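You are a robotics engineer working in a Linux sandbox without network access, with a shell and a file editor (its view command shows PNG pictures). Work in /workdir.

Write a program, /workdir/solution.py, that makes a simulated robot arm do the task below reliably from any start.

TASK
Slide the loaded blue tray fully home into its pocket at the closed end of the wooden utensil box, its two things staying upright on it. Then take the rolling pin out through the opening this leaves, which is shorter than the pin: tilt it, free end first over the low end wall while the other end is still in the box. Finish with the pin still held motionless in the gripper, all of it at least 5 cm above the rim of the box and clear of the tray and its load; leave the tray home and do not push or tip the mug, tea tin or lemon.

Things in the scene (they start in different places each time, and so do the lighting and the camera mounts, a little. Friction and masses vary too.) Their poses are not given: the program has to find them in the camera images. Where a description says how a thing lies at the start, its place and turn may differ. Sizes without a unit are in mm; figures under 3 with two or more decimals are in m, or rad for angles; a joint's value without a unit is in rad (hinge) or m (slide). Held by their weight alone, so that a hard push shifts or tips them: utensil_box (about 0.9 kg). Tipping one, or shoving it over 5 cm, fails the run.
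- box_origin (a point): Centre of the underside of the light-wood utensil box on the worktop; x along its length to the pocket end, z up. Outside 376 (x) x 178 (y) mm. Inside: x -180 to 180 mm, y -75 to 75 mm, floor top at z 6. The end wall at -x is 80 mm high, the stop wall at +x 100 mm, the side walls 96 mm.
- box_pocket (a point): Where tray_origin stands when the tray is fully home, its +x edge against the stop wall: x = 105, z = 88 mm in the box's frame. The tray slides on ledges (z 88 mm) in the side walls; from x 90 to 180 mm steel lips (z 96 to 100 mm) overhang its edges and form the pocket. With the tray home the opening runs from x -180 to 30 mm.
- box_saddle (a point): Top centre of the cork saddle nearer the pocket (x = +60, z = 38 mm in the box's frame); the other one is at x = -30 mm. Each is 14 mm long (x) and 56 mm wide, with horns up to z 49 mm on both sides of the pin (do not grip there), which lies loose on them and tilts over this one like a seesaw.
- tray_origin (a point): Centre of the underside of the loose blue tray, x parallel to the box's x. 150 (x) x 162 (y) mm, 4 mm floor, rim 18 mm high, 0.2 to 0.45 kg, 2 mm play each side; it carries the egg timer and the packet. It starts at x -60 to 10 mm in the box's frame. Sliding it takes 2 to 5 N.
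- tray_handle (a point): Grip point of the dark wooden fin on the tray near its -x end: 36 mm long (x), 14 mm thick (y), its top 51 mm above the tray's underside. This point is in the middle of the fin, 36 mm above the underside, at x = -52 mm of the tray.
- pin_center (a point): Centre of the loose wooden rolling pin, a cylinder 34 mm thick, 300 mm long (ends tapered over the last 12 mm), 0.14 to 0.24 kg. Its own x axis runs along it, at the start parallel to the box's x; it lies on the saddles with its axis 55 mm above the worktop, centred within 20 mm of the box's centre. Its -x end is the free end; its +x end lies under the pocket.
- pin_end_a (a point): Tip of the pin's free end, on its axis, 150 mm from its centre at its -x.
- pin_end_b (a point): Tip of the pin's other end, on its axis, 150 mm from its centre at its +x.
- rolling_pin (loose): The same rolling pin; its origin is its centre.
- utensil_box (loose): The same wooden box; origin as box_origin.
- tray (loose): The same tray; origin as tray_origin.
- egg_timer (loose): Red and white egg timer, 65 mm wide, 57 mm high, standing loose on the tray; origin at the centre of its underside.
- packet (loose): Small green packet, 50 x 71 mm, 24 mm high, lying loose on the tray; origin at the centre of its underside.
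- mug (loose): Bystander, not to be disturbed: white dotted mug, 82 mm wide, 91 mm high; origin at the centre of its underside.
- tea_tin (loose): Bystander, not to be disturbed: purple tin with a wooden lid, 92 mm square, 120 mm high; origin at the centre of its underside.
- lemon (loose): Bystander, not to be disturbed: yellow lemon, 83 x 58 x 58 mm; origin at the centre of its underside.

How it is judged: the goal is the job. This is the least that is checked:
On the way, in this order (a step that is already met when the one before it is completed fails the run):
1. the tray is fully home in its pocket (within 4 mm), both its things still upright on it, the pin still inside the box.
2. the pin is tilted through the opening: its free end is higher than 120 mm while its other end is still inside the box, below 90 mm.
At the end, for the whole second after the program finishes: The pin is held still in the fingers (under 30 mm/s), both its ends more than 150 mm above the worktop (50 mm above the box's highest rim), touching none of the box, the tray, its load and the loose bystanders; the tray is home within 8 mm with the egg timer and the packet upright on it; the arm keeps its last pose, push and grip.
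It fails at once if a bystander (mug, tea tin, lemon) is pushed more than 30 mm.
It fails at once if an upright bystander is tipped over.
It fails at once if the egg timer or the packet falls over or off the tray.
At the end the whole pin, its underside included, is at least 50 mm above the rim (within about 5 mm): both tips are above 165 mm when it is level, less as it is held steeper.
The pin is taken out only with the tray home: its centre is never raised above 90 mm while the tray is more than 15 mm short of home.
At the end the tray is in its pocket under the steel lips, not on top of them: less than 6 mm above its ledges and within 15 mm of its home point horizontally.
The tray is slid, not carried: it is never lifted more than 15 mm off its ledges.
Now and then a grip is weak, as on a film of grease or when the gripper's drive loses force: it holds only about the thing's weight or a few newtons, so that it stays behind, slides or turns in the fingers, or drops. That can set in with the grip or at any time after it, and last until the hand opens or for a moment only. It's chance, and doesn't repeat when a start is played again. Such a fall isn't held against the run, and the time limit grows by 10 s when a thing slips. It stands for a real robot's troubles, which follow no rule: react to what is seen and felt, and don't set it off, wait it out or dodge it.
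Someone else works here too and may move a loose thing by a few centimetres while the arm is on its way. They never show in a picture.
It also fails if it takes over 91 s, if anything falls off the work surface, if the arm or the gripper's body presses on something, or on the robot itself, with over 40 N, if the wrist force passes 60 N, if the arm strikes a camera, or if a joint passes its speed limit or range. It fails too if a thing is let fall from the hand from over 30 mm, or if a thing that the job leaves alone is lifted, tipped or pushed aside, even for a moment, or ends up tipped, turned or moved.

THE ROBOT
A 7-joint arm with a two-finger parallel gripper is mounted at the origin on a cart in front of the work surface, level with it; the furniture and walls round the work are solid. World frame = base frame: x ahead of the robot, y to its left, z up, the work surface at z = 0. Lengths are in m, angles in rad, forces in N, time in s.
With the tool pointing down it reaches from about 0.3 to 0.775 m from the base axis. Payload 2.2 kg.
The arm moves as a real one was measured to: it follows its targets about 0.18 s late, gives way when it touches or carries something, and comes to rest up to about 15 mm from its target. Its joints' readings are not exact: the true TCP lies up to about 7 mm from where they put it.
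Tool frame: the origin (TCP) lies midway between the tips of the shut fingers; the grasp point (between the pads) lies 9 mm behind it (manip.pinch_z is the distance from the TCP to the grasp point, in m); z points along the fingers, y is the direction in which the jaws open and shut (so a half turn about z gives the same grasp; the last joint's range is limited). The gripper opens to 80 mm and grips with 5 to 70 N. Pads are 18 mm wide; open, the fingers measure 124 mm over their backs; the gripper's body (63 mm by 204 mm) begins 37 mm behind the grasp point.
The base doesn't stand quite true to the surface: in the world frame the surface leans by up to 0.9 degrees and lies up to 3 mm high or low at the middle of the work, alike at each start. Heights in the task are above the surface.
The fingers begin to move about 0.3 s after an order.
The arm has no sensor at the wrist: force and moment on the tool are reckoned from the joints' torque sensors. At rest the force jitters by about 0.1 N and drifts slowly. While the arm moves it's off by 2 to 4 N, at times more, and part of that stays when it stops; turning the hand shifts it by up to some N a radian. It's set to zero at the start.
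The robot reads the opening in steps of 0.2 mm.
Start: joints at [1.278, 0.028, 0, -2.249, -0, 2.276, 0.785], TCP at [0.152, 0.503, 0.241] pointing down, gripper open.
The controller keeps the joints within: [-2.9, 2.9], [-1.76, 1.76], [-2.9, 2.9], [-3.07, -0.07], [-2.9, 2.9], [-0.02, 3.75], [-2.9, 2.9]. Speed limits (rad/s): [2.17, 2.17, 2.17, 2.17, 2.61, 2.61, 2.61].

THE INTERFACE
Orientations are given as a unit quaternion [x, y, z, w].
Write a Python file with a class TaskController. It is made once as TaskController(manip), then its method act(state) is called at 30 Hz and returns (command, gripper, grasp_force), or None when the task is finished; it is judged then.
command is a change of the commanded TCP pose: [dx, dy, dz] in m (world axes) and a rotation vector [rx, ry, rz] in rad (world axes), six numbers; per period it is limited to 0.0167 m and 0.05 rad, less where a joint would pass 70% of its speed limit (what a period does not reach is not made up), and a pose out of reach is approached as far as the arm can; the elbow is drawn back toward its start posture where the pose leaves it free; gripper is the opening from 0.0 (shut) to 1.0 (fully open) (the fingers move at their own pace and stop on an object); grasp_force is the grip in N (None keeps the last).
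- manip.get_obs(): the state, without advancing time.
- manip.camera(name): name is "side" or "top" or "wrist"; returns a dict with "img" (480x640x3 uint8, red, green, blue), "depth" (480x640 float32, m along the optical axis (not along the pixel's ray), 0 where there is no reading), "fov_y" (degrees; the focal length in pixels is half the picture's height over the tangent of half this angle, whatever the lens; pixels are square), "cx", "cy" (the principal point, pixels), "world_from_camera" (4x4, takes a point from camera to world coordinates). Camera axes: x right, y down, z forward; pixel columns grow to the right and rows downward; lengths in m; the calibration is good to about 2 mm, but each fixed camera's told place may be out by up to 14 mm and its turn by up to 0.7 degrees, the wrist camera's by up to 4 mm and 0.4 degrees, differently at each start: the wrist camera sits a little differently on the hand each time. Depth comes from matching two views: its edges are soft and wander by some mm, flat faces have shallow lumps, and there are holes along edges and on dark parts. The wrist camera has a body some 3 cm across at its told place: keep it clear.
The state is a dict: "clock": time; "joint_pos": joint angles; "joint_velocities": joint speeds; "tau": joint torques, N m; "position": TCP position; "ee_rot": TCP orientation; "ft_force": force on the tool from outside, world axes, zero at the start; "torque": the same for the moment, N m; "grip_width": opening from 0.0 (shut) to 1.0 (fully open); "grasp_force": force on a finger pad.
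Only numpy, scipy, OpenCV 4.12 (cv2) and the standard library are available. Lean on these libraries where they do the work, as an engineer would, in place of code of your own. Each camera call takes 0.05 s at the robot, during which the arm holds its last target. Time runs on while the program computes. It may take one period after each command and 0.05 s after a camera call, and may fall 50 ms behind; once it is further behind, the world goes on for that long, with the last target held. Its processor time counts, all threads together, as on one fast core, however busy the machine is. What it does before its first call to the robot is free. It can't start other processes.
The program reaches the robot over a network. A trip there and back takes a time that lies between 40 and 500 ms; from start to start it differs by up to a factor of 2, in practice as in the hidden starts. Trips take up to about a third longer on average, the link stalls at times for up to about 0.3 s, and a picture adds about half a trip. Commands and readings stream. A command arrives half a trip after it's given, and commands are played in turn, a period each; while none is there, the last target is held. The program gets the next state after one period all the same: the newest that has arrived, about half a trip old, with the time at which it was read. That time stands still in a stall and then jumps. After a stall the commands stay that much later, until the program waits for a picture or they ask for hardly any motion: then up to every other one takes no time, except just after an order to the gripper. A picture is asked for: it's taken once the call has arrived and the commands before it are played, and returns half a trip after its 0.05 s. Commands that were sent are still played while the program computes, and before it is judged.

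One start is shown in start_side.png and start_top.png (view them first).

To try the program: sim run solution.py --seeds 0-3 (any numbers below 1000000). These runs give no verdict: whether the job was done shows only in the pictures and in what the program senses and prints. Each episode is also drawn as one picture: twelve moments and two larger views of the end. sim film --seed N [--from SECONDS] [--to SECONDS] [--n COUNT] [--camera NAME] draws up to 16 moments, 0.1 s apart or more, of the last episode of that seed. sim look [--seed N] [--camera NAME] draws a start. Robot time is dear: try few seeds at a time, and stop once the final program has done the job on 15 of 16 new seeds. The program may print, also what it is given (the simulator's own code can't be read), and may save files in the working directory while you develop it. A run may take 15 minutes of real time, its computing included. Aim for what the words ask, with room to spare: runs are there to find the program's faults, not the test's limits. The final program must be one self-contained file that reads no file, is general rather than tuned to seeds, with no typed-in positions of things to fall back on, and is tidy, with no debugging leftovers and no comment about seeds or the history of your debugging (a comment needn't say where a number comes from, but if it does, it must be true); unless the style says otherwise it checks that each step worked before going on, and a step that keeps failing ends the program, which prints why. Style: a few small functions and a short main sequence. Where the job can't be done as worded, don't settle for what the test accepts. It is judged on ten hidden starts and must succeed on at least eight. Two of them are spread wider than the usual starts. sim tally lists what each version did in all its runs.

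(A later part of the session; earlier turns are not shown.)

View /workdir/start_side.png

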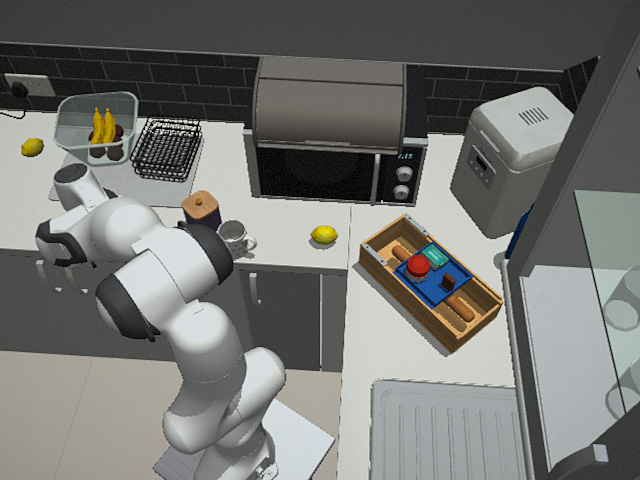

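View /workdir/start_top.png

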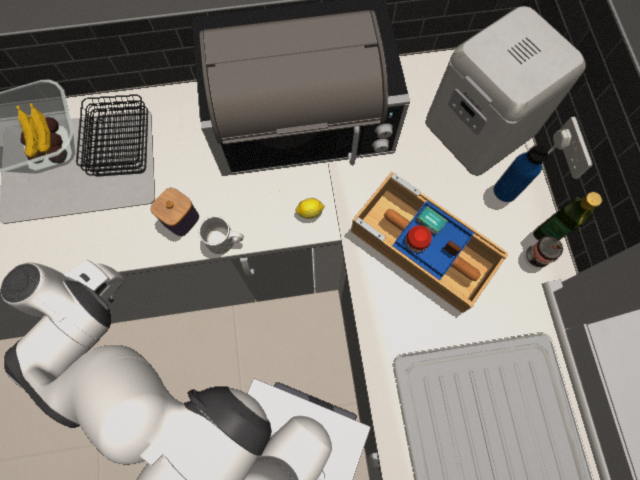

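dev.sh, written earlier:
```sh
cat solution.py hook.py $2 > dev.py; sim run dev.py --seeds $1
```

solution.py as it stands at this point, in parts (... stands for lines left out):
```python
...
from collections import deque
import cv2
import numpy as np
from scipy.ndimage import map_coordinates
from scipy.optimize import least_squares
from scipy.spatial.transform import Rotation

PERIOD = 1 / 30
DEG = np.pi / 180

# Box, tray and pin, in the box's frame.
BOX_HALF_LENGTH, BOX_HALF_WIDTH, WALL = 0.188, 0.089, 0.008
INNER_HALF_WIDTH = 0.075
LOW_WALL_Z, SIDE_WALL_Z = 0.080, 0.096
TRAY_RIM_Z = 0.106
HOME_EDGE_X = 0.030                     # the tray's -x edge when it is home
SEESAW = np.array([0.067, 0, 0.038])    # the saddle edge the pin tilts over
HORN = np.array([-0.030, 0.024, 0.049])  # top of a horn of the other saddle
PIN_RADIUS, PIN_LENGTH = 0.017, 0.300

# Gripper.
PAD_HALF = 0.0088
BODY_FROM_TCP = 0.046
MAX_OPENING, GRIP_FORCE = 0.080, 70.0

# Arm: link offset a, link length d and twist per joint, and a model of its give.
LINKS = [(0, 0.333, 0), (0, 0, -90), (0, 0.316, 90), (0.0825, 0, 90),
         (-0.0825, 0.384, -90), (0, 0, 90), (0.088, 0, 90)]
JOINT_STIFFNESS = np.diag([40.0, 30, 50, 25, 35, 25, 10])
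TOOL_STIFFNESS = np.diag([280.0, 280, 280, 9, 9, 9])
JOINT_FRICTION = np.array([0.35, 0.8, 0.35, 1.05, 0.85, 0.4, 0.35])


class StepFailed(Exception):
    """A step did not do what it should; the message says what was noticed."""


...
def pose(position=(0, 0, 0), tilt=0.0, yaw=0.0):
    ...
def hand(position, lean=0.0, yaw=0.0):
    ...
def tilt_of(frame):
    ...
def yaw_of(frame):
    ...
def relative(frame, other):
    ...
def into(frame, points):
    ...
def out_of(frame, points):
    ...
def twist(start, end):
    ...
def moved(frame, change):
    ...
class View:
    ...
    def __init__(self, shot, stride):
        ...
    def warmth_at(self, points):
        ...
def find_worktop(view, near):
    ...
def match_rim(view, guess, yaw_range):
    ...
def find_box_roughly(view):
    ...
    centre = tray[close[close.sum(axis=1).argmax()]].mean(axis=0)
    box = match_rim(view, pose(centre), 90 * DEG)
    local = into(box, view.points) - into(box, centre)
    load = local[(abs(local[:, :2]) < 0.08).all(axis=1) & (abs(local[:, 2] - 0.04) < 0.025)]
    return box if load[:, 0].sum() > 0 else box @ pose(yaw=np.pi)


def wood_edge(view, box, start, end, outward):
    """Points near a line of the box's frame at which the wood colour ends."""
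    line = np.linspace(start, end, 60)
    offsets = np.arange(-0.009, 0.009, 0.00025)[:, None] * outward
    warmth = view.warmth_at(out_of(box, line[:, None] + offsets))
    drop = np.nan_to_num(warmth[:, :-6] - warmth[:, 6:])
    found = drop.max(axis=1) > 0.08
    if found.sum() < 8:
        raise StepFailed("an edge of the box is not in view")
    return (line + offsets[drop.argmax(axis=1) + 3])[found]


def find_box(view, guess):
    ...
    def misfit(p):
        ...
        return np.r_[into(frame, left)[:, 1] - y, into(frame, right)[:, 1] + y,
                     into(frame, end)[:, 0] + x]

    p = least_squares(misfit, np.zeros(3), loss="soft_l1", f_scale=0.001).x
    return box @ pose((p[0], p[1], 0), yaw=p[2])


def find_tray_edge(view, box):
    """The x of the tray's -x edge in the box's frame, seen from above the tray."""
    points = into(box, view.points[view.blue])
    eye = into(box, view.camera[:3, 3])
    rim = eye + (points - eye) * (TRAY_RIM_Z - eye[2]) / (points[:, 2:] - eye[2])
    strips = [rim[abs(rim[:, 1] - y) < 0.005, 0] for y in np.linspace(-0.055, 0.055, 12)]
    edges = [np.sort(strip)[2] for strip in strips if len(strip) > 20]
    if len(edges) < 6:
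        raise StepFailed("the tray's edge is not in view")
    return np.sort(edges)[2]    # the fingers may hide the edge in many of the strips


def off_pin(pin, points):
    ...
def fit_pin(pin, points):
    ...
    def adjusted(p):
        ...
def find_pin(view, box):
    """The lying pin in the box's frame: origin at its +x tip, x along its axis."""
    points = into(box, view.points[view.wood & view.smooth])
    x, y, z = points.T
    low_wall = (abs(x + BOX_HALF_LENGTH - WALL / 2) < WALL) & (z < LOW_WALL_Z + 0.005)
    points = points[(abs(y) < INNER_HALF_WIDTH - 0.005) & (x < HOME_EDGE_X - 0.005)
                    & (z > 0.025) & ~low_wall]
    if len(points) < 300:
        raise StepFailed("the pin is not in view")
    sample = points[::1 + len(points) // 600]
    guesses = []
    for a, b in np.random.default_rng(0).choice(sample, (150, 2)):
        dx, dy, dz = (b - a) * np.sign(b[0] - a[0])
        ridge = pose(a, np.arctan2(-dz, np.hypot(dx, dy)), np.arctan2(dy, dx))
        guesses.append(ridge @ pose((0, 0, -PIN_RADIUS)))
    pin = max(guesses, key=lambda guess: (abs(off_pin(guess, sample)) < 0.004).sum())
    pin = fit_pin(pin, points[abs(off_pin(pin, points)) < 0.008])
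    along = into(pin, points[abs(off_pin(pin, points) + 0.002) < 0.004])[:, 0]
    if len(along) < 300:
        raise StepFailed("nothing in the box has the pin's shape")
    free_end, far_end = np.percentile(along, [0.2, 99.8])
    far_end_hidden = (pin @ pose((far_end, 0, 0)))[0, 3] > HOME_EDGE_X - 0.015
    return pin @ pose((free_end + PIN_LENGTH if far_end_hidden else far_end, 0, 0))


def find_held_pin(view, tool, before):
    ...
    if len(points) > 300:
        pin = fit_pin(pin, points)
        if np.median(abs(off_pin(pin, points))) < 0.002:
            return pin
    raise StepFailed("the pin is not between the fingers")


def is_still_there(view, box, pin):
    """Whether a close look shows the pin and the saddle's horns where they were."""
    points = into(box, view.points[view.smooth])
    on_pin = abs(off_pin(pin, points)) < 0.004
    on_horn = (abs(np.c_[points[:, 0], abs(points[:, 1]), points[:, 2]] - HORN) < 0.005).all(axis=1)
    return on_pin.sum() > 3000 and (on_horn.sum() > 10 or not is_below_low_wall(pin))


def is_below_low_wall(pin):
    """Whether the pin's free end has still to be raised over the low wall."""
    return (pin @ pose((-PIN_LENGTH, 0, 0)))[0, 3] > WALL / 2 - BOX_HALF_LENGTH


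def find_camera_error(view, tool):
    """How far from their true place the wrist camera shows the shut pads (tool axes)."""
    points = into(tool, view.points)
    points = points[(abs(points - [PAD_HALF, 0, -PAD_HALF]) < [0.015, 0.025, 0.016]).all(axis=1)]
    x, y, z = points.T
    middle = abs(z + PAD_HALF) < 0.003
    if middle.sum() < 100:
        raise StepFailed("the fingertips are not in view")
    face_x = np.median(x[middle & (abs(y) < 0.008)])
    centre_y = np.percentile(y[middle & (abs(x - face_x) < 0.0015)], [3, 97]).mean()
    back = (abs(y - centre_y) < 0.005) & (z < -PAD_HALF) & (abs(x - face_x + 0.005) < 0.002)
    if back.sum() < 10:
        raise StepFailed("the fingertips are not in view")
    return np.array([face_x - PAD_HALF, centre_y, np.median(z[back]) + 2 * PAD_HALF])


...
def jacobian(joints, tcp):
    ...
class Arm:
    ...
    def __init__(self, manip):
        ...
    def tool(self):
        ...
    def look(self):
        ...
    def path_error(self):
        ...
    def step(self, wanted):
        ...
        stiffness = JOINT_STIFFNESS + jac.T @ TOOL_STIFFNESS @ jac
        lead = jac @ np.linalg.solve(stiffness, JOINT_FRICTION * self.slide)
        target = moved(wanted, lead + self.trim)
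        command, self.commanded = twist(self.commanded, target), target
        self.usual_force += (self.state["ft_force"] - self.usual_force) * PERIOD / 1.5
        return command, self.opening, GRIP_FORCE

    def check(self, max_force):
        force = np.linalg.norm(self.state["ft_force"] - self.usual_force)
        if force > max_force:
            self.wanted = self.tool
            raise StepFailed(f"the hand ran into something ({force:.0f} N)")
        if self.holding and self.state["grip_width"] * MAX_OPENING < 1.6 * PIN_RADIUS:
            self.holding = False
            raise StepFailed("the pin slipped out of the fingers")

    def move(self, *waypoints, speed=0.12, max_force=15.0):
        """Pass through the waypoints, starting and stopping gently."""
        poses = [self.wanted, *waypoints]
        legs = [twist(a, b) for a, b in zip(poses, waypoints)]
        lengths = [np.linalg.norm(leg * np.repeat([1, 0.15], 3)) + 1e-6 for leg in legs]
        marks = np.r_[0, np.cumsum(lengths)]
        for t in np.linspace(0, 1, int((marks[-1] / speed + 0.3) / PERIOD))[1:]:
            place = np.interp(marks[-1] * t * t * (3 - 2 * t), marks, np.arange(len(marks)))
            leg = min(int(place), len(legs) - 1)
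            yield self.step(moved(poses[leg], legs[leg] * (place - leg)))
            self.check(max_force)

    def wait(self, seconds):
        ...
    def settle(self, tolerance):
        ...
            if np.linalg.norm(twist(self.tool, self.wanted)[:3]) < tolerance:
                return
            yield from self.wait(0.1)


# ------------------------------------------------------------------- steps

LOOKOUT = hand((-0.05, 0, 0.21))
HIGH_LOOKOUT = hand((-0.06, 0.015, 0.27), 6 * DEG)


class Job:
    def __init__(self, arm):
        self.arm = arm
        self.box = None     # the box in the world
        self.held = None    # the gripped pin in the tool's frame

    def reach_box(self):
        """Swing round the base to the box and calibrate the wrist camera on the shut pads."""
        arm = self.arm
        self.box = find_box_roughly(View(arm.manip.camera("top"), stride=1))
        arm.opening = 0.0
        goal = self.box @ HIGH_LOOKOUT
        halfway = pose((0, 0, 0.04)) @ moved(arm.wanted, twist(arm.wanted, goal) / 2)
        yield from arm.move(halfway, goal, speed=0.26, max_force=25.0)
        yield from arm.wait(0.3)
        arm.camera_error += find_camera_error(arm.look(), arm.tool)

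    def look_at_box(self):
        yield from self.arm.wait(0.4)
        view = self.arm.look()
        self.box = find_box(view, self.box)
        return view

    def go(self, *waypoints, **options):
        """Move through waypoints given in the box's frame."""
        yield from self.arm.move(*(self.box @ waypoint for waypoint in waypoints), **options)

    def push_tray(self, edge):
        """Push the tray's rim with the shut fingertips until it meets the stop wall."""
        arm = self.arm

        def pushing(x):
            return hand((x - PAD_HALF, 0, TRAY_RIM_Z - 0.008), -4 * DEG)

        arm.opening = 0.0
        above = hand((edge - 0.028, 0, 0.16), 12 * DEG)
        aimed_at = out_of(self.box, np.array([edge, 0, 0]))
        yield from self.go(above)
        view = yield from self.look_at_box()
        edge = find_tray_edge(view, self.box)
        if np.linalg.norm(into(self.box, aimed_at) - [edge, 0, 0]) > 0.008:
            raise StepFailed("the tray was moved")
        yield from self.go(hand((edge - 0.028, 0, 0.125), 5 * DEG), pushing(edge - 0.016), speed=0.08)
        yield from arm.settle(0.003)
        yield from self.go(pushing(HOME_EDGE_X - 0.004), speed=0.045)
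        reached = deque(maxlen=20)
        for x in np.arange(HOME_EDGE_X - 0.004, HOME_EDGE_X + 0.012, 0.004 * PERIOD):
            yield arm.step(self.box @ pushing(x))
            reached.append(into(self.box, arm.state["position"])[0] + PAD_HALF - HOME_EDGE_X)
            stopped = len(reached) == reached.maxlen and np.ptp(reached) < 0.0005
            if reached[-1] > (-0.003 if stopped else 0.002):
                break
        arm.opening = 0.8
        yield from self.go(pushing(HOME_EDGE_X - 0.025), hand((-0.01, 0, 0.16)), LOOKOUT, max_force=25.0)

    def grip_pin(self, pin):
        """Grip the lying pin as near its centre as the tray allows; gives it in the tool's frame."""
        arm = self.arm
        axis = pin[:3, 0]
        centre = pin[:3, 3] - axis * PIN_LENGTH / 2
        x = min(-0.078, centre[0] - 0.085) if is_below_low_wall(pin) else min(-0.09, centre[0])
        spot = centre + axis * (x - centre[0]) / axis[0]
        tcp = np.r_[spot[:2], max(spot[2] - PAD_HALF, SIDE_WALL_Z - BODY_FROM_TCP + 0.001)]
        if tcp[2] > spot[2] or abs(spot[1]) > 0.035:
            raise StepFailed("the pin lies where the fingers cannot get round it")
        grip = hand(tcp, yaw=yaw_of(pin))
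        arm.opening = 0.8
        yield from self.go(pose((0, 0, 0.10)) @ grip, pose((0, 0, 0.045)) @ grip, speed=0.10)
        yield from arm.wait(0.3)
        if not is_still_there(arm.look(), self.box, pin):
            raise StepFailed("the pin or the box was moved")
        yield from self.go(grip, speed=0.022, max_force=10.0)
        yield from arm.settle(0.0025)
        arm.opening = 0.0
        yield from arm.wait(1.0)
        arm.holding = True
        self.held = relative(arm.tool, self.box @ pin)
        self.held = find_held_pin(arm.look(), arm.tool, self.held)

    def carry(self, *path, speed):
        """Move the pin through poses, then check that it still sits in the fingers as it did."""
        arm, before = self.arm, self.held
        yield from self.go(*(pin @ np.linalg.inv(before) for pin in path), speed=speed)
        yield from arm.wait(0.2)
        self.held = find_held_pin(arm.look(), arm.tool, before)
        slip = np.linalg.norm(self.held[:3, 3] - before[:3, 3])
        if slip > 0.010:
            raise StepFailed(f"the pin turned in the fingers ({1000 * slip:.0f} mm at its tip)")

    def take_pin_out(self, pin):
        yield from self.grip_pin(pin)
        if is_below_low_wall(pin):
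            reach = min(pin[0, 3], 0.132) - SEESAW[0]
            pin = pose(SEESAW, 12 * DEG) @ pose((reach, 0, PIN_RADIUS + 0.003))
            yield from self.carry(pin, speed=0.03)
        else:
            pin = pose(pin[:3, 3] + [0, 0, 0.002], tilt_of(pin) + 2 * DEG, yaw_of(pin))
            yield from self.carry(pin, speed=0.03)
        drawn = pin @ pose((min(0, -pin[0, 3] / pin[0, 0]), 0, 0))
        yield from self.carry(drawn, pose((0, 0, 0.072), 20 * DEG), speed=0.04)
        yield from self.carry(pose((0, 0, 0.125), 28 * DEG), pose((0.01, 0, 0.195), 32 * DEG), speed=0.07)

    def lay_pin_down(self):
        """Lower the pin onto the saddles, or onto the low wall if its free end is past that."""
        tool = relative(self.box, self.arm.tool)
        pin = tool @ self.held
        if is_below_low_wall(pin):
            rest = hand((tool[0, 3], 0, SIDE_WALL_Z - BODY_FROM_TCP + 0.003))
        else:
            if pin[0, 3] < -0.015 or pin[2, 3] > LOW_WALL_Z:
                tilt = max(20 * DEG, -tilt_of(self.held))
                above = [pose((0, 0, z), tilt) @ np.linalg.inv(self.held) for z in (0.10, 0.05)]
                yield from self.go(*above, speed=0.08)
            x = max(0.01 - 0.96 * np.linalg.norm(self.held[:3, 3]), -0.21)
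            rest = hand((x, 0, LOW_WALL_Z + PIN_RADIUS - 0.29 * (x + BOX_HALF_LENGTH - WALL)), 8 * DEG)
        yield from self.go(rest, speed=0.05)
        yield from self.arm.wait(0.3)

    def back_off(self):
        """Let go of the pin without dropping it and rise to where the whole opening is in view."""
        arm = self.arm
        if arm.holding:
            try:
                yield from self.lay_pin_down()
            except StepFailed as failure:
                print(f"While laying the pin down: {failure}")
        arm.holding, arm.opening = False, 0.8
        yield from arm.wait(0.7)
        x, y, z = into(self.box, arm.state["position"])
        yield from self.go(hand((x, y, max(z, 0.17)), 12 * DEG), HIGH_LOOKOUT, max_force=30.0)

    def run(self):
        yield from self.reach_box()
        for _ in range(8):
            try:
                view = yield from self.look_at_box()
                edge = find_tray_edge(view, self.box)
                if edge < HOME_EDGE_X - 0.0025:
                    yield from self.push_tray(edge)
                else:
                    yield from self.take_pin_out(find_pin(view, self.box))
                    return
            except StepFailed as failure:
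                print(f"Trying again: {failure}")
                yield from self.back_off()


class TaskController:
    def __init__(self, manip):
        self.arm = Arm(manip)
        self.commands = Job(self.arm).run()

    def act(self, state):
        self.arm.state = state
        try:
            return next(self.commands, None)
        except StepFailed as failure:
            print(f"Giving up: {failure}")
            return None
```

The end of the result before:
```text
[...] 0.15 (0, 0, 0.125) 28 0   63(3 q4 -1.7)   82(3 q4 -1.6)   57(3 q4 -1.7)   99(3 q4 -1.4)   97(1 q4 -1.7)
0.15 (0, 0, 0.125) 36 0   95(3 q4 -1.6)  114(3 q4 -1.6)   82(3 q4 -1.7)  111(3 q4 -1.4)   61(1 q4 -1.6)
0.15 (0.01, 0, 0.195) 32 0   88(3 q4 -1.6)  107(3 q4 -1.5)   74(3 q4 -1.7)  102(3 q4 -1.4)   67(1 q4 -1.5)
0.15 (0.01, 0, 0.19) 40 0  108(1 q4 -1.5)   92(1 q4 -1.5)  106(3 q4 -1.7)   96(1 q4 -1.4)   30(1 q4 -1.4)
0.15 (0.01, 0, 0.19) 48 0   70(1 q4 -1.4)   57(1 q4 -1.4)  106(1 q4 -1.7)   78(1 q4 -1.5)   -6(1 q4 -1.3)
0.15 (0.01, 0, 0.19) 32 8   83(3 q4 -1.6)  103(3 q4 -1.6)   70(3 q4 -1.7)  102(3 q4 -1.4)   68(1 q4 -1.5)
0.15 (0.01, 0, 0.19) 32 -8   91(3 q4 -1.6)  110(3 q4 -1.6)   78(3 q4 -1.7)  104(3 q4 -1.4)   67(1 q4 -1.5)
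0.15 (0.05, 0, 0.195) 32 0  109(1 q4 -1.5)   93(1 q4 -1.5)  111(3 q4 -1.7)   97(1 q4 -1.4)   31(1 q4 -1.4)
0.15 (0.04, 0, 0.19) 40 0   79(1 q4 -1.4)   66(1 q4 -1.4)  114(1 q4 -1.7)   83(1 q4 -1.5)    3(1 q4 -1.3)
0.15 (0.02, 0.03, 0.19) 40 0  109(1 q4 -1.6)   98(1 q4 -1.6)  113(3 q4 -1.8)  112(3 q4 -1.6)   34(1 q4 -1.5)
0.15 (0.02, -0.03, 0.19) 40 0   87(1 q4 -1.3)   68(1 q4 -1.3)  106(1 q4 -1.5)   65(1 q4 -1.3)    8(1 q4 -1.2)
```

```bash
cd /workdir; python3 - <<'E'
s=open('solution.py').read()
def sub(a,b,new):
    global s
    i=s.index(a);j=s.index(b,i);s=s[:i]+new+s[j:]
def rep(a,b):
    global s
    assert a in s,a
    s=s.replace(a,b)
rep("[0.35, 0.8, 0.35, 1.05, 0.85, 0.4, 0.35]","[0.3, 0.95, 0.6, 1.15, 0.75, 0.45, 0.42]")
rep("BODY_FROM_TCP = 0.046","BODY_FROM_TCP, WRIST_FROM_TCP = 0.046, 0.219")
sub("def wood_edge","def find_tray_edge",'''def side_edge(view, box, side):
    """Points, in the box's frame, at which the wood colour ends atop a side wall."""
    line = np.linspace((-BOX_HALF_LENGTH, 0, SIDE_WALL_Z), (0.08, 0, SIDE_WALL_Z), 60)
    across = (BOX_HALF_WIDTH + np.arange(-0.009, 0.009, 0.00025))[:, None] * (0, side, 0)
    warmth = view.warmth_at(out_of(box, line[:, None] + across))
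    drop = np.nan_to_num(warmth[:, :-6] - warmth[:, 6:])
    return (line + across[drop.argmax(axis=1) + 3])[drop.max(axis=1) > 0.08]


def find_box(view, guess):
    """The box in a wrist picture, from its side walls' outer edges and its low wall's inside."""
    box = match_rim(view, guess, 18 * DEG)
    edges = np.r_[side_edge(view, box, 1), side_edge(view, box, -1)]
    if len(edges) < 15:
        raise StepFailed("the box's side walls are not in view")
    y, yaw = least_squares(
        lambda p: abs(into(pose((0, p[0], 0), yaw=p[1]), edges)[:, 1]) - BOX_HALF_WIDTH,
        np.zeros(2), loss="soft_l1", f_scale=0.001).x
    box = box @ pose((0, y, 0), yaw=yaw)
    wall = into(box, view.points[view.wood]) - (LOW_WALL_X, 0, 0.05)
    wall = wall[(abs(wall) < (0.012, 0.06, 0.02)).all(axis=1)]
    if len(wall) < 50:
        raise StepFailed("the box's low wall is not in view")
    return box @ pose((np.median(wall[:, 0]), 0, 0))


''')
rep("INNER_HALF_WIDTH = 0.075","LOW_WALL_X, INNER_HALF_WIDTH = -0.180, 0.075")
rep("abs(x + BOX_HALF_LENGTH - WALL / 2) < WALL","abs(x - LOW_WALL_X + WALL / 2) < WALL")
sub("def is_still_there","def find_camera_error",'''def is_inside(pin):
    """Whether the pin's free end has still to pass over the low wall."""
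    return (pin @ pose((-PIN_LENGTH, 0, 0)))[0, 3] > LOW_WALL_X - WALL / 2


def is_unmoved(view, box, pin):
    """Whether a close look shows the pin and the saddle where they were, and no tray."""
    points = into(box, view.points)
    points[:, 1] = abs(points[:, 1])
    on_pin = abs(off_pin(box @ pin, view.points)) < 0.003
    on_horn = (abs(points - HORN) < 0.005).all(axis=1)
    on_tray = view.blue & (points[:, :2] < (HOME_EDGE_X - 0.008, INNER_HALF_WIDTH)).all(axis=1)
    return on_pin.sum() > 3000 and on_tray.sum() < 100 and (on_horn.sum() > 10 or not is_inside(pin))


''')
sub("LOOKOUT = hand","class TaskController",'''LOOKOUT = hand((-0.05, 0, 0.21))
HIGH_LOOKOUT = hand((-0.06, 0.015, 0.27), 6 * DEG)
DEEPEST_TCP_Z = SIDE_WALL_Z - BODY_FROM_TCP + 0.001     # the hand is wider than the box


def fingertips_at(x):
    """The hand pose that puts the shut fingers' front against a tray edge at x."""
    return hand((x - PAD_HALF, 0, TRAY_RIM_Z - 0.008), -4 * DEG)


def choose_grip(pin):
    """The hand pose nearest the pin's centre that keeps the camera off the tray's fin."""
    axis = pin[:3, 0]
    centre = pin[:3, 3] - axis * PIN_LENGTH / 2
    x = min(-0.078, centre[0] - 0.085) if is_inside(pin) else min(-0.09, centre[0])
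    spot = centre + axis * (x - centre[0]) / axis[0]
    if spot[2] < DEEPEST_TCP_Z or abs(spot[1]) > 0.035:
        raise StepFailed("the pin lies where the fingers cannot get round it")
    return hand((spot[0], spot[1], max(spot[2] - PAD_HALF, DEEPEST_TCP_Z)), yaw=yaw_of(pin))


def lifting_tilt(held):
    """The pin's tilt that brings the wrist nearly over its far tip, between the wall cabinets."""
    wrist = into(held, np.array([0, 0, -WRIST_FROM_TCP]))
    return np.arctan2(-wrist[0], wrist[2]) - 7 * DEG


class Job:
    def __init__(self, arm):
        self.arm = arm
        self.box = None     # the box in the world
        self.held = None    # the gripped pin in the tool's frame
        self.pushes = 0

    def go(self, *waypoints, **options):
        """Move the tool through waypoints given in the box's frame."""
        yield from self.arm.move(*(self.box @ waypoint for waypoint in waypoints), **options)

    def reach_box(self):
        """Go above the box and calibrate the wrist camera on the shut pads."""
        arm = self.arm
        self.box = find_box_roughly(View(arm.manip.camera("top"), stride=1))
        arm.opening = SHUT
        goal = self.box @ HIGH_LOOKOUT
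        halfway = pose((0, 0, 0.04)) @ moved(arm.wanted, twist(arm.wanted, goal) / 2)
        yield from arm.move(halfway, goal, speed=0.26, max_force=30.0)
        yield from arm.wait(0.3)
        arm.camera_error = find_camera_error(arm.look(), arm.tool)

    def look_at_box(self):
        yield from self.arm.wait(0.4)
        view = self.arm.look()
        self.box = find_box(view, self.box)
        return view

    def get_behind_tray(self, edge):
        """Lower the shut fingers behind the tray, after a last look at where it is."""
        self.arm.opening = SHUT
        aimed_at = out_of(self.box, np.array([edge, 0, 0]))
        yield from self.go(hand((edge - 0.028, 0, 0.16), 12 * DEG))
        view = yield from self.look_at_box()
        edge = find_tray_edge(view, self.box)
        if np.linalg.norm(into(self.box, aimed_at) - (edge, 0, 0)) > 0.010:
            raise StepFailed("the tray was moved")
        yield from self.go(hand((edge - 0.028, 0, 0.125), 5 * DEG), fingertips_at(edge - 0.016),
                           speed=0.08)
        yield from self.arm.settle(0.003)

    def push_tray(self):
        """Push the tray's rim, creeping at the end: the box slides if it is pushed on."""
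        arm = self.arm
        self.pushes += 1
        yield from self.go(fingertips_at(HOME_EDGE_X - 0.003), speed=0.045)
        past_home = deque(maxlen=24)
        for x in np.arange(HOME_EDGE_X - 0.003, HOME_EDGE_X + 0.010, 0.004 * PERIOD):
            yield arm.step(self.box @ fingertips_at(x))
            past_home.append(into(self.box, arm.state["position"])[0] + PAD_HALF - HOME_EDGE_X)
            stopped = len(past_home) == past_home.maxlen and np.ptp(past_home) < 0.0005
            if past_home[-1] > (-0.0015 if stopped else 0.0015):
                break
        arm.trim = np.zeros(6)
        arm.opening = OPEN
        yield from self.go(fingertips_at(HOME_EDGE_X - 0.025), hand((-0.01, 0, 0.16)), LOOKOUT,
                           max_force=25.0)

    def grip_pin(self, pin):
        arm, grip = self.arm, choose_grip(pin)
        arm.opening = OPEN
        yield from self.go(pose((0, 0, 0.09)) @ grip, pose((0, 0, 0.048)) @ grip, speed=0.10)
        yield from arm.wait(0.3)
        if not is_unmoved(arm.look(), self.box, pin):
            raise StepFailed("the pin, the tray or the box was moved")
        yield from self.go(grip, speed=0.024, max_force=12.0)
        yield from arm.settle(0.0025)
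        arm.opening = SHUT
        yield from arm.wait(1.0)
        self.held = find_held_pin(arm.look(), arm.tool, relative(arm.tool, self.box @ pin))
        arm.holding = True

    def carry(self, *path, speed):
        """Move the pin through poses, then check that it still sits in the fingers as it did."""
        arm, before = self.arm, self.held
        yield from self.go(*(pin @ np.linalg.inv(before) for pin in path), speed=speed)
        yield from arm.wait(0.3)
        self.held = find_held_pin(arm.look(), arm.tool, before)
        arm.check_grip()
        slip = np.linalg.norm(self.held[:3, 3] - before[:3, 3])
        if slip > 0.010:
            raise StepFailed(f"the pin turned in the fingers ({1000 * slip:.0f} mm at its tip)")

    def take_pin_out(self, pin):
        """Tilt the pin, draw it from under the tray, raise its free end, then lift it."""
        if is_inside(pin):
            overhang = min(pin[0, 3], LOW_WALL_X + PIN_LENGTH + 0.012) - SEESAW[0]
            pin = pose(SEESAW, 12 * DEG) @ pose((overhang, 0, PIN_RADIUS + 0.003))
        else:
            pin = pose(pin[:3, 3] + (0, 0, 0.003), tilt_of(pin) + 2 * DEG, yaw_of(pin))
        yield from self.carry(pin, speed=0.03)
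        clear_x, steep = HOME_EDGE_X - 0.020, lifting_tilt(self.held)
        drawn = pin @ pose((min(0, (clear_x - pin[0, 3]) / pin[0, 0]), 0, 0))
        yield from self.carry(drawn, pose((clear_x, 0, 0.062), 22 * DEG), speed=0.04)
        yield from self.carry(pose((0, 0, 0.062), steep), speed=0.08)
        yield from self.carry(pose((0, 0, 0.14), steep), pose((clear_x, 0, 0.195), steep), speed=0.07)

    def lay_pin_down(self):
        """Lower the pin onto the saddles, or onto the low wall if its free end is past that."""
        tool = relative(self.box, self.arm.wanted)
        pin = tool @ self.held
        if is_inside(pin):
            rest = hand((tool[0, 3], 0, DEEPEST_TCP_Z + 0.002))
        else:
            if pin[0, 3] < -0.015 or pin[2, 3] > LOW_WALL_Z:
                tip_in_box = [pose((0, 0, z), lifting_tilt(self.held)) for z in (0.09, 0.05)]
                yield from self.go(*(tip_in_box @ np.linalg.inv(self.held)), speed=0.08)
                tool = pose((0.01, 0, 0.04), RESTING_TILT) @ np.linalg.inv(self.held)
            x = max(tool[0, 3], -0.22)
            z = LOW_WALL_Z + PIN_RADIUS - (x - LOW_WALL_X) * np.tan(RESTING_TILT)
            rest = hand((x, 0, z), 8 * DEG)
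        yield from self.go(rest, speed=0.06)
        yield from self.arm.wait(0.3)

    def back_off(self):
        """Let go of the pin without dropping it and rise to where the whole opening is in view."""
        arm = self.arm
        if arm.holding:
            arm.holding = False
            yield from self.lay_pin_down()
        arm.opening = OPEN
        yield from arm.wait(0.7)
        x, y, z = into(self.box, arm.state["position"])
        yield from self.go(hand((x, y, max(z, 0.16)), 12 * DEG), HIGH_LOOKOUT, max_force=30.0)

    def run(self):
        yield from self.reach_box()
        for _ in range(MAX_TRIES):
            try:
                view = yield from self.look_at_box()
                while (edge := find_tray_edge(view, self.box)) < HOME_EDGE_X - 0.003:
                    if self.pushes == MAX_PUSHES:
                        raise StepFailed("the tray will not go home")
                    yield from self.get_behind_tray(edge)
                    yield from self.push_tray()
                    view = yield from self.look_at_box()
                pin = find_pin(view, self.box)
                yield from self.grip_pin(pin)
                yield from self.take_pin_out(pin)
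                return
            except StepFailed as failure:
                reason = str(failure)
                print(f"Backing off: {reason}")
                yield from self.back_off()
        raise StepFailed(reason)


''')
rep("MAX_OPENING, GRIP_FORCE = 0.080, 70.0","MAX_OPENING, GRIP_FORCE = 0.080, 70.0\nOPEN, SHUT = 0.8, 0.0")
rep("DEG = np.pi / 180\n","DEG = np.pi / 180\nMAX_TRIES, MAX_PUSHES = 5, 3\n")
rep("PIN_RADIUS, PIN_LENGTH = 0.017, 0.300\n","PIN_RADIUS, PIN_LENGTH = 0.017, 0.300\nRESTING_TILT = 16 * DEG                 # of a pin lying on the low wall and the nearer saddle\n")
sub("    def check(self","    def move",'''    def check_force(self, limit):
        force = np.linalg.norm(self.state["ft_force"] - self.usual_force)
        if force > limit:
            raise StepFailed(f"the hand ran into something ({force:.0f} N)")

    def check_grip(self):
        if self.state["grip_width"] * MAX_OPENING < 1.6 * PIN_RADIUS:
            self.holding = False
            raise StepFailed("the pin slipped out of the fingers")
        if self.state["grasp_force"] < GRIP_FORCE / 2:
            raise StepFailed("the grip went weak")

''')
rep("            self.check(max_force)\n","            self.check_force(max_force)\n            if self.holding:\n                self.check_grip()\n")
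open('solution.py','w').write(s)
E
sh dev.sh 0; sh dev.sh 7-12 | grep -v "find_box\|camera_err\|drawn"; python3 judge.py 7
```

View /workdir/m.png

```text
seed 0: ran (41.53 s, 0.39 s of it while the program computed)
  peaks (forces smoothed over 0.04 s; joint_speed as a share of its limit): {'wrist_N': 4.53, 'joint_speed': 0.33}
  printed:
      0.0 find_box_roughly [ 620.7 -120.6   -1.7] tilt -0.12 yaw 57.00 roll 0.75
      4.7 find_camera_error [-2.   0.2 -1.7]
      5.6 find_box [ 621.4 -130.2    1.6] tilt 0.59 yaw 57.63 roll -0.37
      5.6 find_tray_edge -77.0
      7.9 find_box [ 622.5 -127.8    0.6] tilt 0.36 yaw 57.22 roll -0.37
      7.9 find_tray_edge -77.8
     17.8 find_box [ 622.4 -127.3    1.1] tilt 0.56 yaw 57.69 roll -0.36
     17.8 find_tray_edge 28.8
     17.8 find_pin [171.9  -1.3  54.1] tilt -0.03 yaw -0.31 roll -0.01
     24.4 find_held_pin [249.2  -7.4  -1.8] tilt 0.14 yaw -1.87 roll -0.13
     27.7 find_held_pin [249.4  -7.3   2.5] tilt -0.86 yaw -1.84 roll -0.23
     33.3 find_held_pin [249.4  -7.1   3.4] tilt -1.07 yaw -1.73 roll -0.23
     35.6 find_held_pin [249.4  -7.9   1.3] tilt -0.74 yaw -1.94 roll -0.23
     38.6 find_held_pin [249.4  -7.2   2.6] tilt -0.87 yaw -1.86 roll -0.23
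    END 38.1 w 32.7 /workdir/data/r77305.pkl
seed 0 drawn, picture: /workdir/pics/film_12_0.png
1 run
seed 7: ran (40.86 s, 0.42 s of it while the program computed)
  peaks (forces smoothed over 0.04 s; joint_speed as a share of its limit): {'wrist_N': 4.44, 'joint_speed': 0.34}
  printed:
      5.6 find_tray_edge -113.2
      7.9 find_tray_edge -112.8
     18.5 find_tray_edge 30.5
     18.5 find_pin [178.6  -0.3  54.8] tilt 0.00 yaw -0.03 roll 0.00
     24.7 find_held_pin [255.9  -7.1  -3.6] tilt 0.07 yaw -1.84 roll -0.03
     27.9 find_held_pin [256.3  -6.9  -0.9] tilt -0.54 yaw -1.80 roll -0.13
     33.1 find_held_pin [256.2  -7.    0.5] tilt -0.86 yaw -1.82 roll -0.13
     35.4 find_held_pin [256.3  -6.9  -1.2] tilt -0.59 yaw -1.76 roll -0.12
     38.2 find_held_pin [256.3  -6.9  -0.1] tilt -0.71 yaw -1.85 roll -0.13
    END 37.9 w 32.7 /workdir/data/r46202.pkl
seed 8: ran (43.77 s, 0.29 s of it while the program computed)
  peaks (forces smoothed over 0.04 s; joint_speed as a share of its limit): {'wrist_N': 7.57, 'joint_speed': 0.34}
  printed:
      5.9 find_tray_edge -72.7
      8.0 find_tray_edge -73.1
     19.2 find_tray_edge 31.0
     19.2 find_pin [149.8   0.4  54.8] tilt -0.01 yaw 0.15 roll 0.00
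     27.6 find_held_pin [235.6 -14.7  -5.2] tilt 0.33 yaw -3.92 roll -0.08
     30.4 find_held_pin [235.6 -14.4  -4.1] tilt 0.07 yaw -3.85 roll -0.08
     35.7 find_held_pin [235.9 -13.7   1.5] tilt -1.27 yaw -3.82 roll -0.28
     37.8 find_held_pin [235.9 -13.9  -1.3] tilt -0.83 yaw -3.84 roll -0.28
     40.8 find_held_pin [236.4 -13.8   0.2] tilt -0.91 yaw -3.71 roll -0.47
    END 40.2 w 33.2 /workdir/data/r93728.pkl
seed 9: ran (40.38 s, 0.36 s of it while the program computed)
  peaks (forces smoothed over 0.04 s; joint_speed as a share of its limit): {'wrist_N': 4.55, 'joint_speed': 0.31}
  printed:
      5.8 find_tray_edge -83.2
      8.0 find_tray_edge -84.0
     17.7 find_tray_edge 30.2
     17.7 find_pin [151.9   0.1  54.8] tilt -0.10 yaw 0.04 roll -0.00
     24.2 find_held_pin [234.5  -7.8  -2.9] tilt 0.05 yaw -2.30 roll -0.09
     27.0 find_held_pin [234.5  -7.8  -1.2] tilt -0.38 yaw -2.32 roll -0.09
     32.3 find_held_pin [234.5  -7.4   0.3] tilt -0.79 yaw -2.33 roll -0.09
     34.5 find_held_pin [234.5  -7.5  -1.9] tilt -0.48 yaw -2.41 roll -0.09
     37.5 find_held_pin [234.9  -8.1   0. ] tilt -0.64 yaw -2.42 roll -0.21
    END 36.9 w 32.7 /workdir/data/r91111.pkl
seed 10: ran (39.26 s, 0.38 s of it while the program computed)
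  peaks (forces smoothed over 0.04 s; joint_speed as a share of its limit): {'wrist_N': 4.48, 'joint_speed': 0.32}
  printed:
      5.5 find_tray_edge -80.3
      7.6 find_tray_edge -80.3
     16.9 find_tray_edge 29.8
     16.9 find_pin [170.2   0.3  54.2] tilt 0.07 yaw 0.18 roll 0.01
     23.1 find_held_pin [247.3  -6.5  -2.9] tilt 0.10 yaw -1.71 roll -0.02
     26.2 find_held_pin [247.6  -5.8  -0.1] tilt -0.54 yaw -1.52 roll -0.10
     31.6 find_held_pin [247.6  -6.7  -0.4] tilt -0.48 yaw -1.78 roll -0.11
     33.8 find_held_pin [247.6  -7.3  -1.3] tilt -0.43 yaw -1.88 roll -0.11
     36.7 find_held_pin [247.6  -5.7  -0.2] tilt -0.48 yaw -1.61 roll -0.10
    END 36.2 w 32.7 /workdir/data/r92877.pkl
seed 11: ran (43.04 s, 0.42 s of it while the program computed)
  peaks (forces smoothed over 0.04 s; joint_speed as a share of its limit): {'wrist_N': 5.35, 'joint_speed': 0.32}
  printed:
      5.9 find_tray_edge -123.9
      8.3 find_tray_edge -123.5
     19.4 find_tray_edge 30.3
     19.4 find_pin [164.9  -0.7  54.8] tilt -0.05 yaw -0.14 roll -0.02
     26.1 find_held_pin [242.4 -11.   -3.6] tilt 0.13 yaw -2.80 roll 0.00
     29.1 find_held_pin [242.5 -10.1  -0.8] tilt -0.53 yaw -2.54 roll 0.00
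     34.5 find_held_pin [242.4 -10.7   0.3] tilt -0.80 yaw -2.70 roll 0.00
     36.9 find_held_pin [242.4 -11.4  -1.1] tilt -0.63 yaw -2.84 roll -0.00
     40.0 find_held_pin [242.9  -9.9   0.1] tilt -0.72 yaw -2.60 roll -0.13
    END 39.4 w 33.0 /workdir/data/r37698.pkl
seed 12: ran (40.79 s, 0.33 s of it while the program computed)
  peaks (forces smoothed over 0.04 s; joint_speed as a share of its limit): {'wrist_N': 4.47, 'joint_speed': 0.32}
  printed:
      5.6 find_tray_edge -109.4
      8.0 find_tray_edge -109.4
     18.0 find_tray_edge 29.8
     18.0 find_pin [157.1   0.1  54.7] tilt -0.03 yaw 0.07 roll -0.01
     24.5 find_held_pin [234.6  -6.8  -3. ] tilt 0.11 yaw -1.90 roll -0.04
     27.3 find_held_pin [234.6  -6.9  -0.8] tilt -0.45 yaw -1.92 roll -0.04
     32.8 find_held_pin [234.6  -7.3   0.1] tilt -0.65 yaw -2.01 roll -0.04
     35.0 find_held_pin [234.6  -7.1  -1.3] tilt -0.46 yaw -1.98 roll -0.04
     38.0 find_held_pin [234.6  -6.4  -0. ] tilt -0.59 yaw -1.85 roll -0.03
    END 37.4 w 32.7 /workdir/data/r71233.pkl
6 run
data/r77305.pkl boxmove [1.1 2.9] things [18.6 25.4] cab [38.1 31.5] grip [-76.8  -1.5  51.4] yaw -0.2 pin y5.0 yaw 1.7
     gaps tray/saddle/wall [ 4.6 -6.1 12.9] a_max 291 end b [  5.6  -3.9 189.7]
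data/r92877.pkl boxmove [0.2 1.4] things [97.4 23.9] cab [61.1 29.8] grip [-77.1  -1.6  51.3] yaw 0.2 pin y5.6 yaw 1.9
     gaps tray/saddle/wall [ 3.1 -3.5 12.6] a_max 290 end b [  6.9  -2.9 193.8]
data/r46202.pkl boxmove [-0.1  1.6] things [122.6  30.9] cab [39.1 31.5] grip [-77.3  -1.2  51.1] yaw 0.1 pin y6.4 yaw 1.9
     gaps tray/saddle/wall [ 6.8 -3.4 12.1] a_max 294 end b [  7.2  -0.6 194.7]
data/r91111.pkl boxmove [-0.2  1.3] things [76.2 10.7] cab [78.6 30.7] grip [-82.6  -1.5  51.1] yaw 0.0 pin y6.4 yaw 2.3
     gaps tray/saddle/wall [ 6.2 -3.5 11.8] a_max 283 end b [  5.9  -0.5 189.1]
data/r93728.pkl boxmove [-0.1  3.6] things [32.  34.5] cab [82.5 34. ] grip [-85.7  -3.6  50.5] yaw 0.2 pin y12.0 yaw 4.1
     gaps tray/saddle/wall [ 5.8 -3.9 12.4] a_max 281 end b [  6.6  -1.7 188.6]
data/r37698.pkl boxmove [-0.5  1.6] things [159.8  10.2] cab [48.  32.8] grip [-77.5  -1.4  50.8] yaw -0.0 pin y9.5 yaw 2.8
     gaps tray/saddle/wall [ 5.1 -3.1 12.7] a_max 287 end b [  6.   -4.4 189.5]
data/r71233.pkl boxmove [-0.1  1.2] things [47.1 30.1] cab [43.9 31. ] grip [-77.4  -1.5  51.3] yaw 0.2 pin y6.0 yaw 2.1
     gaps tray/saddle/wall [ 5.  -4.  12.3] a_max 283 end b [  5.9  -2.2 188.8]
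```

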